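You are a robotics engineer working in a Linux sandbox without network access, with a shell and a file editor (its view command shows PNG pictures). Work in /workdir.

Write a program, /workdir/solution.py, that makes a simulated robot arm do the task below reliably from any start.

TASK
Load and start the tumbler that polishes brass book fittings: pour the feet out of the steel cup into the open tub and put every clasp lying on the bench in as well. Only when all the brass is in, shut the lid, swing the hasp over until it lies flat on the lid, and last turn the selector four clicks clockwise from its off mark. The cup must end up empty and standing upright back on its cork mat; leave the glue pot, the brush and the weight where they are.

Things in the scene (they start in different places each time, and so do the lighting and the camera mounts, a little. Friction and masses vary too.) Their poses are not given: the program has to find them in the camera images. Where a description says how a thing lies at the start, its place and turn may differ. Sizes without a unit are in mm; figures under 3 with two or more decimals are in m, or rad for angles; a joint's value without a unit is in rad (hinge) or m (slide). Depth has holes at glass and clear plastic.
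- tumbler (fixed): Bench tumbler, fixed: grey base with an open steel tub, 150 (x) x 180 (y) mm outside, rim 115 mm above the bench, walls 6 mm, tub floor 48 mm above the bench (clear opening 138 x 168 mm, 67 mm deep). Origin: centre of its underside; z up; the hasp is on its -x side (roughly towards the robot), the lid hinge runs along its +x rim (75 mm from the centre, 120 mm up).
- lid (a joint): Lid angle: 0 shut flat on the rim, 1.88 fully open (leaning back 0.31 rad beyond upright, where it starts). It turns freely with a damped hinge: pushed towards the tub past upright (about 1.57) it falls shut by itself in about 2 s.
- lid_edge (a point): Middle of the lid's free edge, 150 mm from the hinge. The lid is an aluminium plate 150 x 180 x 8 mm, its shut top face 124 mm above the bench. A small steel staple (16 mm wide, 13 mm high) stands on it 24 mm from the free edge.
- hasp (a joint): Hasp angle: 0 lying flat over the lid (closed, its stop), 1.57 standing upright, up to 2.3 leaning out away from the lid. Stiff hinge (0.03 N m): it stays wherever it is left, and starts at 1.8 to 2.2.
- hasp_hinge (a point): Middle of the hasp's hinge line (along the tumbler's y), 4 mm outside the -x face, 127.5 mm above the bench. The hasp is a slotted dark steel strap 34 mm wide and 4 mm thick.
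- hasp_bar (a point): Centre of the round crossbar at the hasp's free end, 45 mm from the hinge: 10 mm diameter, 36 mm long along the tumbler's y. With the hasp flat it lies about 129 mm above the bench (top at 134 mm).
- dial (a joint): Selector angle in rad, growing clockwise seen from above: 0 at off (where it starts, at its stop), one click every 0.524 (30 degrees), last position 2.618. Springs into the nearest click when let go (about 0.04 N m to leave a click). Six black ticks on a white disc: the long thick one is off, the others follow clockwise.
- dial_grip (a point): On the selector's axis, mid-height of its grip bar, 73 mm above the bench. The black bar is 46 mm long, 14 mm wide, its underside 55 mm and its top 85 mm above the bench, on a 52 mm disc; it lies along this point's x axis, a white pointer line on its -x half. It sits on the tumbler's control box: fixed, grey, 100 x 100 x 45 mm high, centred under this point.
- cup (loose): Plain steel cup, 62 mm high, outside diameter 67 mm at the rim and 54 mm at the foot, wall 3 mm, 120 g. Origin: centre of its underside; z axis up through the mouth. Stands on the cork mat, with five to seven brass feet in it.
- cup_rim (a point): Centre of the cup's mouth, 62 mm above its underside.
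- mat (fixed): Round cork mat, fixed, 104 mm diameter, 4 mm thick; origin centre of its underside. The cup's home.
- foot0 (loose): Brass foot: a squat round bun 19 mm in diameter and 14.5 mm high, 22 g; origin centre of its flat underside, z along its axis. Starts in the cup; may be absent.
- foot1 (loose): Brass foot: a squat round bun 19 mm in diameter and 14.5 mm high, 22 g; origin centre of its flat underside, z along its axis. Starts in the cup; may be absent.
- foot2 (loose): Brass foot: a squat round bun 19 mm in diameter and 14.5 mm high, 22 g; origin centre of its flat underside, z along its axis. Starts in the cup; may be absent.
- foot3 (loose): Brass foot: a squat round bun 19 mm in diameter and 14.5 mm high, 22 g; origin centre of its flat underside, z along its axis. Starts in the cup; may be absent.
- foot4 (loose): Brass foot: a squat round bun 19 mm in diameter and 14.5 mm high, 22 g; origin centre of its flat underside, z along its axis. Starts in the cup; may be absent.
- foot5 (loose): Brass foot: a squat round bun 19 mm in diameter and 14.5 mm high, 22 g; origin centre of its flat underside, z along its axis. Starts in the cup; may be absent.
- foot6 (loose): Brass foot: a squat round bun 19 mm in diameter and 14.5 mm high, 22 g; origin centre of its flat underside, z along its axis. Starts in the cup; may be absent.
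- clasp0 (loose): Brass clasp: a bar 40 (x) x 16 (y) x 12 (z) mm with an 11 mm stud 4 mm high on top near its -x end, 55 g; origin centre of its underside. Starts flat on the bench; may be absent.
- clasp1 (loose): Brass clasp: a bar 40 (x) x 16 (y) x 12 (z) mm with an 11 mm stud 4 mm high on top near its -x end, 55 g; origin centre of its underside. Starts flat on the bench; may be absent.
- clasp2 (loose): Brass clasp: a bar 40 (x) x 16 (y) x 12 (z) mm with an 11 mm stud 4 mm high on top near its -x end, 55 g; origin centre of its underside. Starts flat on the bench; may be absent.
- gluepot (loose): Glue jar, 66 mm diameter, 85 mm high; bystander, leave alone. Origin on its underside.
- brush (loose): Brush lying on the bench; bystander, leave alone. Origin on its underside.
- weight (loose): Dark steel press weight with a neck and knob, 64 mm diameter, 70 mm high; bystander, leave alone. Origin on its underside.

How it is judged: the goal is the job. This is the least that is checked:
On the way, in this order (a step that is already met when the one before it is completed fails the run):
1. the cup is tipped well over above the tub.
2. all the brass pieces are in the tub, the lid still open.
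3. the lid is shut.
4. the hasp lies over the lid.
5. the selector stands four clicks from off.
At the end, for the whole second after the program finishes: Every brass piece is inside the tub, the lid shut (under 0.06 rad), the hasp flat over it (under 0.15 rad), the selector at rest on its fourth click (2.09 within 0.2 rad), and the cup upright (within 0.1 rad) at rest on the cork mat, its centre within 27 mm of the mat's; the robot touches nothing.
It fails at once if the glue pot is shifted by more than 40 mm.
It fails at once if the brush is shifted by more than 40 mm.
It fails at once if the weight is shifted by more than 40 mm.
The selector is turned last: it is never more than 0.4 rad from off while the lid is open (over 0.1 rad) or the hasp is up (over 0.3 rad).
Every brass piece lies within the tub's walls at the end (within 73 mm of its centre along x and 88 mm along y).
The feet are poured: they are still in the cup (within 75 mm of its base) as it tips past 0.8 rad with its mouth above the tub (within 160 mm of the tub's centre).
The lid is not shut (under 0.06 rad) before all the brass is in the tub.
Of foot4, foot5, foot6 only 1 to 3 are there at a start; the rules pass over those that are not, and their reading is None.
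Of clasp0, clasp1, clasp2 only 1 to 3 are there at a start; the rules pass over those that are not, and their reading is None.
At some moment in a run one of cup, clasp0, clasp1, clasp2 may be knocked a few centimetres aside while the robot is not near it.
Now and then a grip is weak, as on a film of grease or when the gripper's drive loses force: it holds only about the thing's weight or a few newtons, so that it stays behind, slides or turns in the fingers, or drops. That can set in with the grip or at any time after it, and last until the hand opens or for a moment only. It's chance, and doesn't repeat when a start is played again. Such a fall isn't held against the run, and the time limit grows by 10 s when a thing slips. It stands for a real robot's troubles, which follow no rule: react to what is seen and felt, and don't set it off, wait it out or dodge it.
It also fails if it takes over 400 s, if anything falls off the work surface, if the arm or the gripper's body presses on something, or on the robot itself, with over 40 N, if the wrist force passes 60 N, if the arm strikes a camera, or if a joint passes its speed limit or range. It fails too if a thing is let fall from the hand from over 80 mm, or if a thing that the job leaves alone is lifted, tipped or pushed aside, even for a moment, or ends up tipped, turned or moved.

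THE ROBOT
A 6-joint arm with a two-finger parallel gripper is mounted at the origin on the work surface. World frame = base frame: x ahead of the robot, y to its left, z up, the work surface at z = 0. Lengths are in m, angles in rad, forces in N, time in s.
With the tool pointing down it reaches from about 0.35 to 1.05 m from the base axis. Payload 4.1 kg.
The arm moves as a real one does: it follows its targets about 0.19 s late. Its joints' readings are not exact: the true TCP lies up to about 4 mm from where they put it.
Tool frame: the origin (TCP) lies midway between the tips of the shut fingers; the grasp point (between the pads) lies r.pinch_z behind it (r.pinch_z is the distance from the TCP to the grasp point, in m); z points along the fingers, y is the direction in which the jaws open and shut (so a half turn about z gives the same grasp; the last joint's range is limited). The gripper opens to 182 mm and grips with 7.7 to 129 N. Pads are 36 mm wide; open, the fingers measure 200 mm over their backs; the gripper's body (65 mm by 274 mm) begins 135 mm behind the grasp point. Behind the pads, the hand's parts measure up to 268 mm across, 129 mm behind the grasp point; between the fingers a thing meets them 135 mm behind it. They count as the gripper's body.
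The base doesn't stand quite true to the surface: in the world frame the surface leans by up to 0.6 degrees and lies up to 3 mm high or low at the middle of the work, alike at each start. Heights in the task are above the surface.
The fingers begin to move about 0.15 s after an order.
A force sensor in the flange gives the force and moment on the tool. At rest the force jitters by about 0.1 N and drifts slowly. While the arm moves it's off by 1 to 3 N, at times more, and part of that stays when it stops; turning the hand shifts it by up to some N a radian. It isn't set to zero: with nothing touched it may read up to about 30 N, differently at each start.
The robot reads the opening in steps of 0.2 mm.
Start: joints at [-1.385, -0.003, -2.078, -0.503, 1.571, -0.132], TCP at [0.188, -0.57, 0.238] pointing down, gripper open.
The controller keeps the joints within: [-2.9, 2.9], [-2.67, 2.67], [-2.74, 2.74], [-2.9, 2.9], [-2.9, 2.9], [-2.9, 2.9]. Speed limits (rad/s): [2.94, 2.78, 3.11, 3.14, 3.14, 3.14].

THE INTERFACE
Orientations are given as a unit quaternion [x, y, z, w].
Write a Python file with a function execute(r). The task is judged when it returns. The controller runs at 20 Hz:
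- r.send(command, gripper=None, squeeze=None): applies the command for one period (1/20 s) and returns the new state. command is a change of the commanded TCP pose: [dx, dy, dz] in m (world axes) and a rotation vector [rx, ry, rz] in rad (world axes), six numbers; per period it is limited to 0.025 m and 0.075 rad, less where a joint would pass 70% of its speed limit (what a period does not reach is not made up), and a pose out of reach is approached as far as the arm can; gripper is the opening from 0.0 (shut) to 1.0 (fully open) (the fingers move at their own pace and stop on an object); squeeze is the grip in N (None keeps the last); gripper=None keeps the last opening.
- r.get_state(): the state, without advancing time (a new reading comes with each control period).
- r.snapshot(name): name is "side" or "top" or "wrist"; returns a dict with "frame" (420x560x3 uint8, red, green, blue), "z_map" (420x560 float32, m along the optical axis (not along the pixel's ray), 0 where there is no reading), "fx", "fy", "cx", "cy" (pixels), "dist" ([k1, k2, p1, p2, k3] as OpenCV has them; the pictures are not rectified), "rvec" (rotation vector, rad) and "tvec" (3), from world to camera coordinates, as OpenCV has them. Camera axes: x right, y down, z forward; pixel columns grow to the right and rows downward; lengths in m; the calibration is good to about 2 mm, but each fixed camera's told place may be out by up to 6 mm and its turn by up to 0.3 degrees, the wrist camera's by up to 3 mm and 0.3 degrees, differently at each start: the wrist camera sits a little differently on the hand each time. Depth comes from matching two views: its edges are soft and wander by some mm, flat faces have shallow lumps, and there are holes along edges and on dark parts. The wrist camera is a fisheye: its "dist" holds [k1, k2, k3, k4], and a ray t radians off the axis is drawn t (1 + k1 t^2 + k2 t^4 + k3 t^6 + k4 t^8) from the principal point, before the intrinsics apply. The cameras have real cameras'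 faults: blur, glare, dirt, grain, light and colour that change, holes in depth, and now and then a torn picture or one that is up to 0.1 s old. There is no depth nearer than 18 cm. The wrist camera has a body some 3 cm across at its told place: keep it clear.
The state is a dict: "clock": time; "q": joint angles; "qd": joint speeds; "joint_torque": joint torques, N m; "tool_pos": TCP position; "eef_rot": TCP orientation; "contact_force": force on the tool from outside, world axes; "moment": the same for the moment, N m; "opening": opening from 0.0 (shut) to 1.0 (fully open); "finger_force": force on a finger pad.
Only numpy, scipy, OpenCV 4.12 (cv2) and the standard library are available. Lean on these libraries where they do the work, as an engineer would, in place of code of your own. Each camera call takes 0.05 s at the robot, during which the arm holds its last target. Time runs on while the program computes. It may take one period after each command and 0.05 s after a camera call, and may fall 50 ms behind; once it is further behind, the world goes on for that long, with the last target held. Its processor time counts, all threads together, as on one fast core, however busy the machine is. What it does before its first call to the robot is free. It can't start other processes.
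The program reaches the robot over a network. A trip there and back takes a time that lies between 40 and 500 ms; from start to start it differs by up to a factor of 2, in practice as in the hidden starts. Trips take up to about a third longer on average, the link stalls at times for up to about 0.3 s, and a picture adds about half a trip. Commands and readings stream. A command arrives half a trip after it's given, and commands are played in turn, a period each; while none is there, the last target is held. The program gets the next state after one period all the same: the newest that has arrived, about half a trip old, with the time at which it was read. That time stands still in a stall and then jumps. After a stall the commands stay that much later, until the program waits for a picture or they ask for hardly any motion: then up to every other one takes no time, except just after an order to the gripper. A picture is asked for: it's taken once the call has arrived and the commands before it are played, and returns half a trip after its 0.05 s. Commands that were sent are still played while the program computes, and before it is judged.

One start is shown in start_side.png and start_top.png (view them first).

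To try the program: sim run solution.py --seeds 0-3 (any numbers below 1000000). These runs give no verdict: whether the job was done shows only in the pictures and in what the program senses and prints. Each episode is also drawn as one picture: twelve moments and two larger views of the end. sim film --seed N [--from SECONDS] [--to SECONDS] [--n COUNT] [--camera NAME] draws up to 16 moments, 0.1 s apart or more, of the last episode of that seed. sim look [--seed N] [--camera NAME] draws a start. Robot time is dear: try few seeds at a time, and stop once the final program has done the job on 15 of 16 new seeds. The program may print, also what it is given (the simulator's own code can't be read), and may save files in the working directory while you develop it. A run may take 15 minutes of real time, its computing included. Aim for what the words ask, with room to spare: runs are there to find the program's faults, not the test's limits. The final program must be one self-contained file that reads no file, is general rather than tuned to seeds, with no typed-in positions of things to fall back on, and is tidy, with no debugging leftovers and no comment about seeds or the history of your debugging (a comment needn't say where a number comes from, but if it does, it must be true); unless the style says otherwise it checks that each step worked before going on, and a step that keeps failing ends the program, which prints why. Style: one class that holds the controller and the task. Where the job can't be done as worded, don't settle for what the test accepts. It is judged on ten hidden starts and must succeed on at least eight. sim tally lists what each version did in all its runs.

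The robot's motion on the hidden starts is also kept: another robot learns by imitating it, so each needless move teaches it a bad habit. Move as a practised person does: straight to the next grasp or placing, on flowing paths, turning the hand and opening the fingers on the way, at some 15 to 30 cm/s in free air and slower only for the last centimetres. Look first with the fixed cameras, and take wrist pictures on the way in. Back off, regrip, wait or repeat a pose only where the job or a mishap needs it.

View /workdir/start_side.png

View /workdir/start_top.png

```bash
cd /workdir; ls -la; sim --help; sim run --help; sim look --help; sim film --help; nproc; python3 -V
```

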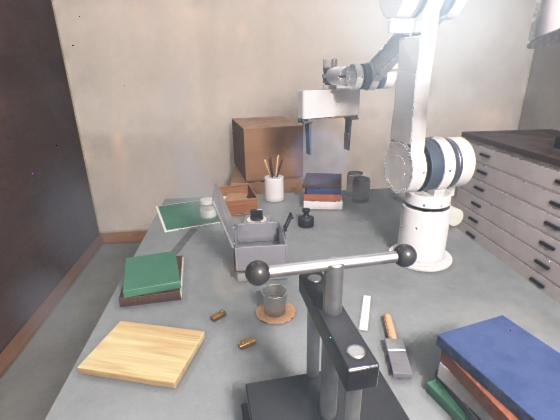

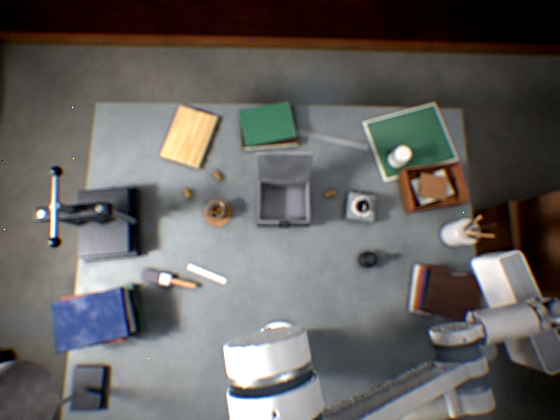

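```text
total 616
drwxr-xr-x  3 agent agent   4096 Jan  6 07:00 .
drwxr-xr-x 23 root  root    4096 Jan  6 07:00 ..
drwxr-xr-x  2 agent agent   4096 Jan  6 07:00 pics
-rw-r--r--  1 agent agent 287143 Jan  1  1970 start_side.png
-rw-r--r--  1 agent agent 325834 Jan  1  1970 start_top.png
usage: sim [-h] {run,look,film,tally} ...

positional arguments:
  {run,look,film,tally}

options:
  -h, --help            show this help message and exit
usage: sim run [-h] [--seeds SEEDS] [--film] program

positional arguments:
  program

options:
  -h, --help     show this help message and exit
  --seeds SEEDS
  --film
usage: sim look [-h] [--seed SEED] [--camera CAMERA]

options:
  -h, --help       show this help message and exit
  --seed SEED
  --camera CAMERA
usage: sim film [-h] [--seed SEED] [--from START] [--to STOP] [--n N]
                [--camera CAMERA]

options:
  -h, --help       show this help message and exit
  --seed SEED
  --from START
  --to STOP
  --n N
  --camera CAMERA
4
Python 3.13.15
```

```bash
cd /workdir; mkdir -p data; cat > probe.py <<'E'
import numpy as np, pickle, time, os
def execute(r):
    s=r.get_state(); print(s, r.pinch_z, [a for a in dir(r) if not a.startswith('_')])
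    d={'s':s}
    for n in ['top','side','wrist']:
        d[n]=[r.snapshot(n) for i in range(3)]
        print(n,{k:v for k,v in d[n][0].items() if k not in('frame','z_map')}, r.get_state()['clock'])
    k=len([f for f in os.listdir('/workdir/data') if f.startswith('p')])
    pickle.dump(d,open('/workdir/data/p%d_%d.pkl'%(k,os.getpid()),'wb'))
E
time sim run probe.py --seeds 0-7; ls data pics
```

```text
seed 0: ran (5.31 s)
  peaks (forces smoothed over 0.04 s; joint_speed as a share of its limit): {'wrist_N': 0.05, 'joint_speed': 0.0}
  printed:
    {'clock': 0.0, 'q': array([-1.38449935, -0.00295734, -2.07835138, -0.50316131,  1.57080302,
           -0.13150548]), 'qd': array([ 1.40441221e-03, -7.77843306e-04, -2.38363378e-03, -1.76452721e-03,
           -2.31896761e-03,  4.48256140e-05]), 'joint_torque': array([-9.72119583e-02, -2.83228088e+01,  2.86433135e+01, -6.51363675e+00,
           -2.40383969e-02,  2.22360469e-02]), 'tool_pos': array([ 0.18742484, -0.56947951,  0.23776539]), 'eef_rot': array([ 8.10086147e-01, -5.86310429e-01, -5.19264134e-04, -4.96171672e-04]), 'contact_force': array([  3.80455694,   6.62356723, -11.05053621]), 'moment': array([ 0.21965826, -0.02589244,  0.06147001]), 'finger_force': 0.0, 'opening': 1.000592885375494} 0.0115 ['Unreachable', 'get_state', 'pinch_z', 'send', 'snapshot']
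    top {'fx': 343.6125, 'fy': 343.0525, 'cx': 283.945, 'cy': 212.02875, 'dist': array([-5.397e-02,  6.045e-02, -7.000e-05,  4.300e-04, -1.970e-02]), 'rvec': array([ 2.11814565, -2.13423738,  0.18924487]), 'tvec': array([0.00125924, 0.4884465 , 1.22188387])} 1.2
    side {'fx': 381.28125, 'fy': 380.2575, 'cx': 281.46875, 'cy': 217.27875, 'dist': array([-0.05182,  0.05373,  0.00024,  0.00125, -0.01751]), 'rvec': array([ 0.10857796,  2.5452967 , -1.71929963]), 'tvec': array([0.46413624, 0.14259225, 1.25178483])} 2.5583
    wrist {'fx': 366.8875, 'fy': 366.625, 'cx': 279.5, 'cy': 209.5, 'dist': array([-0.012,  0.   ,  0.   ,  0.   ]), 'rvec': array([-0.48810381,  3.04904626,  0.34319044]), 'tvec': array([0.00544468, 0.55590331, 0.61977375])} 3.875
seed 1: ran (4.03 s)
  peaks (forces smoothed over 0.04 s; joint_speed as a share of its limit): {'wrist_N': 0.05, 'joint_speed': 0.0}
  printed:
    {'clock': 0.0, 'q': array([-1.38449663, -0.00295485, -2.07835517, -0.50316401,  1.57080379,
           -0.13149829]), 'qd': array([-0.00037864,  0.00047908, -0.00200334, -0.00079872,  0.00264271,
            0.00229463]), 'joint_torque': array([ -0.0851433 , -28.39578795,  28.67085833,  -6.50537178,
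             0.03746081,   0.05180096]), 'tool_pos': array([ 0.18742639, -0.56947767,  0.23776225]), 'eef_rot': array([ 8.10084835e-01, -5.86312239e-01, -5.20300909e-04, -4.97676760e-04]), 'contact_force': array([ 0.79606306, -6.80553863, -2.86278054]), 'moment': array([0.02501599, 0.00580555, 0.01481721]), 'finger_force': 0.0, 'opening': 1.000592885375494} 0.0115 ['Unreachable', 'get_state', 'pinch_z', 'send', 'snapshot']
    top {'fx': 343.6125, 'fy': 343.0525, 'cx': 283.945, 'cy': 212.02875, 'dist': array([-5.397e-02,  6.045e-02, -7.000e-05,  4.300e-04, -1.970e-02]), 'rvec': array([ 2.09731058, -2.14118954,  0.19224641]), 'tvec': array([0.02292665, 0.48505123, 1.24164346])} 0.8083
    side {'fx': 381.28125, 'fy': 380.2575, 'cx': 281.46875, 'cy': 217.27875, 'dist': array([-0.05182,  0.05373,  0.00024,  0.00125, -0.01751]), 'rvec': array([ 0.17023929,  2.56747987, -1.72088014]), 'tvec': array([0.46310566, 0.11830359, 1.27334479])} 1.7333
    wrist {'fx': 366.8875, 'fy': 366.625, 'cx': 279.5, 'cy': 209.5, 'dist': array([-0.012,  0.   ,  0.   ,  0.   ]), 'rvec': array([-0.48810456,  3.04904661,  0.34319046]), 'tvec': array([0.00544658, 0.55590326, 0.61977495])} 2.6417
seed 2: ran (4.28 s)
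  peaks (forces smoothed over 0.04 s; joint_speed as a share of its limit): {'wrist_N': 0.05, 'joint_speed': 0.0}
  printed:
    {'clock': 0.0, 'q': array([-1.38449298, -0.00295476, -2.07835342, -0.50316156,  1.57080083,
           -0.13149611]), 'qd': array([-0.00070018, -0.00113076,  0.00183816,  0.0002389 ,  0.00139334,
           -0.00185112]), 'joint_torque': array([-9.70120283e-02, -2.84448453e+01,  2.86411385e+01, -6.51474622e+00,
           -1.89884869e-02, -4.01144833e-02]), 'tool_pos': array([ 0.18742758, -0.56947729,  0.23776269]), 'eef_rot': array([ 8.10085269e-01, -5.86311639e-01, -5.21607931e-04, -4.96875583e-04]), 'contact_force': array([-0.29061493, -2.18956335, -9.61396604]), 'moment': array([ 0.05035206, -0.14389608,  0.03307946]), 'finger_force': 0.0, 'opening': 1.000592885375494} 0.0115 ['Unreachable', 'get_state', 'pinch_z', 'send', 'snapshot']
    top {'fx': 343.6125, 'fy': 343.0525, 'cx': 283.945, 'cy': 212.02875, 'dist': array([-5.397e-02,  6.045e-02, -7.000e-05,  4.300e-04, -1.970e-02]), 'rvec': array([ 2.15237074, -2.11726983,  0.21959066]), 'tvec': array([-0.01099173,  0.49186035,  1.24734169])} 0.9083
    side {'fx': 381.28125, 'fy': 380.2575, 'cx': 281.46875, 'cy': 217.27875, 'dist': array([-0.05182,  0.05373,  0.00024,  0.00125, -0.01751]), 'rvec': array([ 0.1079557 ,  2.58140936, -1.7009172 ]), 'tvec': array([0.48025482, 0.13508767, 1.2773653 ])} 1.9167
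    wrist {'fx': 366.8875, 'fy': 366.625, 'cx': 279.5, 'cy': 209.5, 'dist': array([-0.012,  0.   ,  0.   ,  0.   ]), 'rvec': array([-0.48810438,  3.04904647,  0.34319012]), 'tvec': array([0.00544914, 0.55590084, 0.61977548])} 2.8833
seed 3: ran (3.88 s)
  peaks (forces smoothed over 0.04 s; joint_speed as a share of its limit): {'wrist_N': 0.05, 'joint_speed': 0.0}
  printed:
    {'clock': 0.0, 'q': array([-1.38449561, -0.00295525, -2.07835613, -0.50316187,  1.57080744,
           -0.13149972]), 'qd': array([-0.00112481,  0.00131285,  0.00048066,  0.00075217, -0.00067839,
           -0.00124561]), 'joint_torque': array([-1.43592146e-01, -2.85272666e+01,  2.86286006e+01, -6.45230848e+00,
            7.27379808e-03, -8.00641805e-03]), 'tool_pos': array([ 0.18742789, -0.56947614,  0.23776143]), 'eef_rot': array([ 8.10085553e-01, -5.86311245e-01, -5.20028806e-04, -4.99937503e-04]), 'contact_force': array([3.27566887, 0.31792996, 0.95261992]), 'moment': array([-0.01380435, -0.0412534 ,  0.03465484]), 'finger_force': 0.0, 'opening': 1.000592885375494} 0.0115 ['Unreachable', 'get_state', 'pinch_z', 'send', 'snapshot']
    top {'fx': 343.6125, 'fy': 343.0525, 'cx': 283.945, 'cy': 212.02875, 'dist': array([-5.397e-02,  6.045e-02, -7.000e-05,  4.300e-04, -1.970e-02]), 'rvec': array([ 2.15923671, -2.11157085,  0.15010271]), 'tvec': array([0.01486506, 0.46722715, 1.26016214])} 0.75
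    side {'fx': 381.28125, 'fy': 380.2575, 'cx': 281.46875, 'cy': 217.27875, 'dist': array([-0.05182,  0.05373,  0.00024,  0.00125, -0.01751]), 'rvec': array([ 0.11676749,  2.53033159, -1.75585306]), 'tvec': array([0.44869399, 0.16146038, 1.26647888])} 1.6333
    wrist {'fx': 366.8875, 'fy': 366.625, 'cx': 279.5, 'cy': 209.5, 'dist': array([-0.012,  0.   ,  0.   ,  0.   ]), 'rvec': array([-0.4881047 ,  3.04904643,  0.3431902 ]), 'tvec': array([0.00544593, 0.55590302, 0.61977438])} 2.4833
seed 4: ran (5.27 s)
  peaks (forces smoothed over 0.04 s; joint_speed as a share of its limit): {'wrist_N': 0.05, 'joint_speed': 0.0}
  printed:
    {'clock': 0.0, 'q': array([-1.38449599, -0.00295474, -2.07835419, -0.50315969,  1.57080435,
           -0.13149991]), 'qd': array([-0.00016676,  0.00063513, -0.00053492, -0.00184234, -0.0013591 ,
            0.00065817]), 'joint_torque': array([ -0.10671779, -28.48802643,  28.62835127,  -6.49267616,
            -0.0687601 ,  -0.03048023]), 'tool_pos': array([ 0.18742677, -0.56947667,  0.23776181]), 'eef_rot': array([ 8.10085496e-01, -5.86311324e-01, -5.21360592e-04, -4.99070674e-04]), 'contact_force': array([-8.52789589, -1.01445322, -2.40643017]), 'moment': array([-0.04569928,  0.23271882,  0.08452277]), 'finger_force': 0.0, 'opening': 1.000592885375494} 0.0115 ['Unreachable', 'get_state', 'pinch_z', 'send', 'snapshot']
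    top {'fx': 343.6125, 'fy': 343.0525, 'cx': 283.945, 'cy': 212.02875, 'dist': array([-5.397e-02,  6.045e-02, -7.000e-05,  4.300e-04, -1.970e-02]), 'rvec': array([ 2.1237889 , -2.10240781,  0.18075463]), 'tvec': array([0.01381469, 0.48898351, 1.24396576])} 1.2083
    side {'fx': 381.28125, 'fy': 380.2575, 'cx': 281.46875, 'cy': 217.27875, 'dist': array([-0.05182,  0.05373,  0.00024,  0.00125, -0.01751]), 'rvec': array([ 0.17204256,  2.54616808, -1.69077146]), 'tvec': array([0.44167195, 0.14044504, 1.27022646])} 2.5167
    wrist {'fx': 366.8875, 'fy': 366.625, 'cx': 279.5, 'cy': 209.5, 'dist': array([-0.012,  0.   ,  0.   ,  0.   ]), 'rvec': array([-0.48810435,  3.04904635,  0.34319016]), 'tvec': array([0.00544635, 0.5559039 , 0.61977519])} 3.8333
seed 5: ran (4.38 s)
  peaks (forces smoothed over 0.04 s; joint_speed as a share of its limit): {'wrist_N': 0.05, 'joint_speed': 0.0}
  printed:
    {'clock': 0.0, 'q': array([-1.38449541, -0.00295762, -2.07835489, -0.50316602,  1.57080487,
           -0.13150332]), 'qd': array([ 8.15679279e-04,  2.74578628e-03, -1.05857544e-03, -2.99275105e-03,
            6.25659829e-04,  4.28487065e-06]), 'joint_torque': array([-1.01212862e-01, -2.85900277e+01,  2.85726079e+01, -6.46702499e+00,
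           -8.36972117e-02,  2.58847805e-02]), 'tool_pos': array([ 0.1874276 , -0.56947834,  0.2377645 ]), 'eef_rot': array([ 8.10086671e-01, -5.86309705e-01, -5.18096820e-04, -4.96337848e-04]), 'contact_force': array([ 1.22915786, -7.68638526, -1.60652763]), 'moment': array([-0.53943071, -0.04210923, -0.22643002]), 'finger_force': 0.0, 'opening': 1.000592885375494} 0.0115 ['Unreachable', 'get_state', 'pinch_z', 'send', 'snapshot']
    top {'fx': 343.6125, 'fy': 343.0525, 'cx': 283.945, 'cy': 212.02875, 'dist': array([-5.397e-02,  6.045e-02, -7.000e-05,  4.300e-04, -1.970e-02]), 'rvec': array([ 2.11930116, -2.15143642,  0.20226727]), 'tvec': array([0.00658013, 0.47793923, 1.23738813])} 1.0583
    side {'fx': 381.28125, 'fy': 380.2575, 'cx': 281.46875, 'cy': 217.27875, 'dist': array([-0.05182,  0.05373,  0.00024,  0.00125, -0.01751]), 'rvec': array([ 0.1604773 ,  2.5623046 , -1.74446285]), 'tvec': array([0.4608054 , 0.14361442, 1.26370319])} 1.9833
    wrist {'fx': 366.8875, 'fy': 366.625, 'cx': 279.5, 'cy': 209.5, 'dist': array([-0.012,  0.   ,  0.   ,  0.   ]), 'rvec': array([-0.48810442,  3.04904658,  0.34319009]), 'tvec': array([0.00544802, 0.55590097, 0.61977469])} 2.9917
seed 6: ran (4.54 s)
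  peaks (forces smoothed over 0.04 s; joint_speed as a share of its limit): {'wrist_N': 0.05, 'joint_speed': 0.0}
  printed:
    {'clock': 0.0, 'q': array([-1.3844996 , -0.00295806, -2.07835499, -0.50316304,  1.57079993,
           -0.13149658]), 'qd': array([-0.00127886,  0.00224761,  0.00038844, -0.00204593, -0.00099506,
            0.00085053]), 'joint_torque': array([-1.24023609e-01, -2.84939004e+01,  2.86374563e+01, -6.44052184e+00,
            3.42739549e-02,  2.48606273e-02]), 'tool_pos': array([ 0.18742351, -0.56947847,  0.23776405]), 'eef_rot': array([ 8.10083467e-01, -5.86314131e-01, -5.20751423e-04, -4.95446507e-04]), 'contact_force': array([-3.17308807,  9.03292063,  0.94858238]), 'moment': array([ 0.27815151,  0.11478289, -0.258319  ]), 'finger_force': 0.0, 'opening': 1.000592885375494} 0.0115 ['Unreachable', 'get_state', 'pinch_z', 'send', 'snapshot']
    top {'fx': 343.6125, 'fy': 343.0525, 'cx': 283.945, 'cy': 212.02875, 'dist': array([-5.397e-02,  6.045e-02, -7.000e-05,  4.300e-04, -1.970e-02]), 'rvec': array([ 2.14829217, -2.12156866,  0.17273119]), 'tvec': array([-0.01005377,  0.49027312,  1.24079344])} 0.9167
    side {'fx': 381.28125, 'fy': 380.2575, 'cx': 281.46875, 'cy': 217.27875, 'dist': array([-0.05182,  0.05373,  0.00024,  0.00125, -0.01751]), 'rvec': array([ 0.12680082,  2.52266429, -1.72785815]), 'tvec': array([0.44229552, 0.16950019, 1.26309511])} 2.1
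    wrist {'fx': 366.8875, 'fy': 366.625, 'cx': 279.5, 'cy': 209.5, 'dist': array([-0.012,  0.   ,  0.   ,  0.   ]), 'rvec': array([-0.4881041 ,  3.04904645,  0.34319044]), 'tvec': array([0.00544633, 0.55590336, 0.61977487])} 3.1417
seed 7: ran (4.95 s)
  peaks (forces smoothed over 0.04 s; joint_speed as a share of its limit): {'wrist_N': 0.05, 'joint_speed': 0.0}
  printed:
    {'clock': 0.0, 'q': array([-1.3844986 , -0.00295464, -2.07835557, -0.50316706,  1.57080437,
           -0.13150244]), 'qd': array([-0.00091315,  0.00012196,  0.00033472, -0.00045919,  0.001969  ,
           -0.00144561]), 'joint_torque': array([ -0.1081629 , -28.4311534 ,  28.59234738,  -6.38744645,
            -0.06163241,  -0.07742207]), 'tool_pos': array([ 0.18742559, -0.56947873,  0.23776256]), 'eef_rot': array([ 8.10085476e-01, -5.86311354e-01, -5.19213032e-04, -4.97055317e-04]), 'contact_force': array([ 1.94150645, -6.30297084,  0.61600733]), 'moment': array([-0.13744124, -0.05587989, -0.06940924]), 'finger_force': 0.0, 'opening': 1.000592885375494} 0.0115 ['Unreachable', 'get_state', 'pinch_z', 'send', 'snapshot']
    top {'fx': 343.6125, 'fy': 343.0525, 'cx': 283.945, 'cy': 212.02875, 'dist': array([-5.397e-02,  6.045e-02, -7.000e-05,  4.300e-04, -1.970e-02]), 'rvec': array([ 2.14087137, -2.08190548,  0.18401034]), 'tvec': array([0.01053277, 0.48493205, 1.22428404])} 1.0333
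    side {'fx': 381.28125, 'fy': 380.2575, 'cx': 281.46875, 'cy': 217.27875, 'dist': array([-0.05182,  0.05373,  0.00024,  0.00125, -0.01751]), 'rvec': array([ 0.17558663,  2.59010103, -1.69786207]), 'tvec': array([0.45172585, 0.10337653, 1.25785468])} 2.3333
    wrist {'fx': 366.8875, 'fy': 366.625, 'cx': 279.5, 'cy': 209.5, 'dist': array([-0.012,  0.   ,  0.   ,  0.   ]), 'rvec': array([-0.48810409,  3.04904647,  0.34319025]), 'tvec': array([0.00544771, 0.55590467, 0.61977642])} 3.5417
8 run
data:
p0_863.pkl
p1_860.pkl
p2_864.pkl
p3_859.pkl
p4_2869.pkl
p5_2865.pkl
p6_2922.pkl
p7_3409.pkl

pics:

real	0m30.180s
user	0m0.015s
sys	0m0.011s
```

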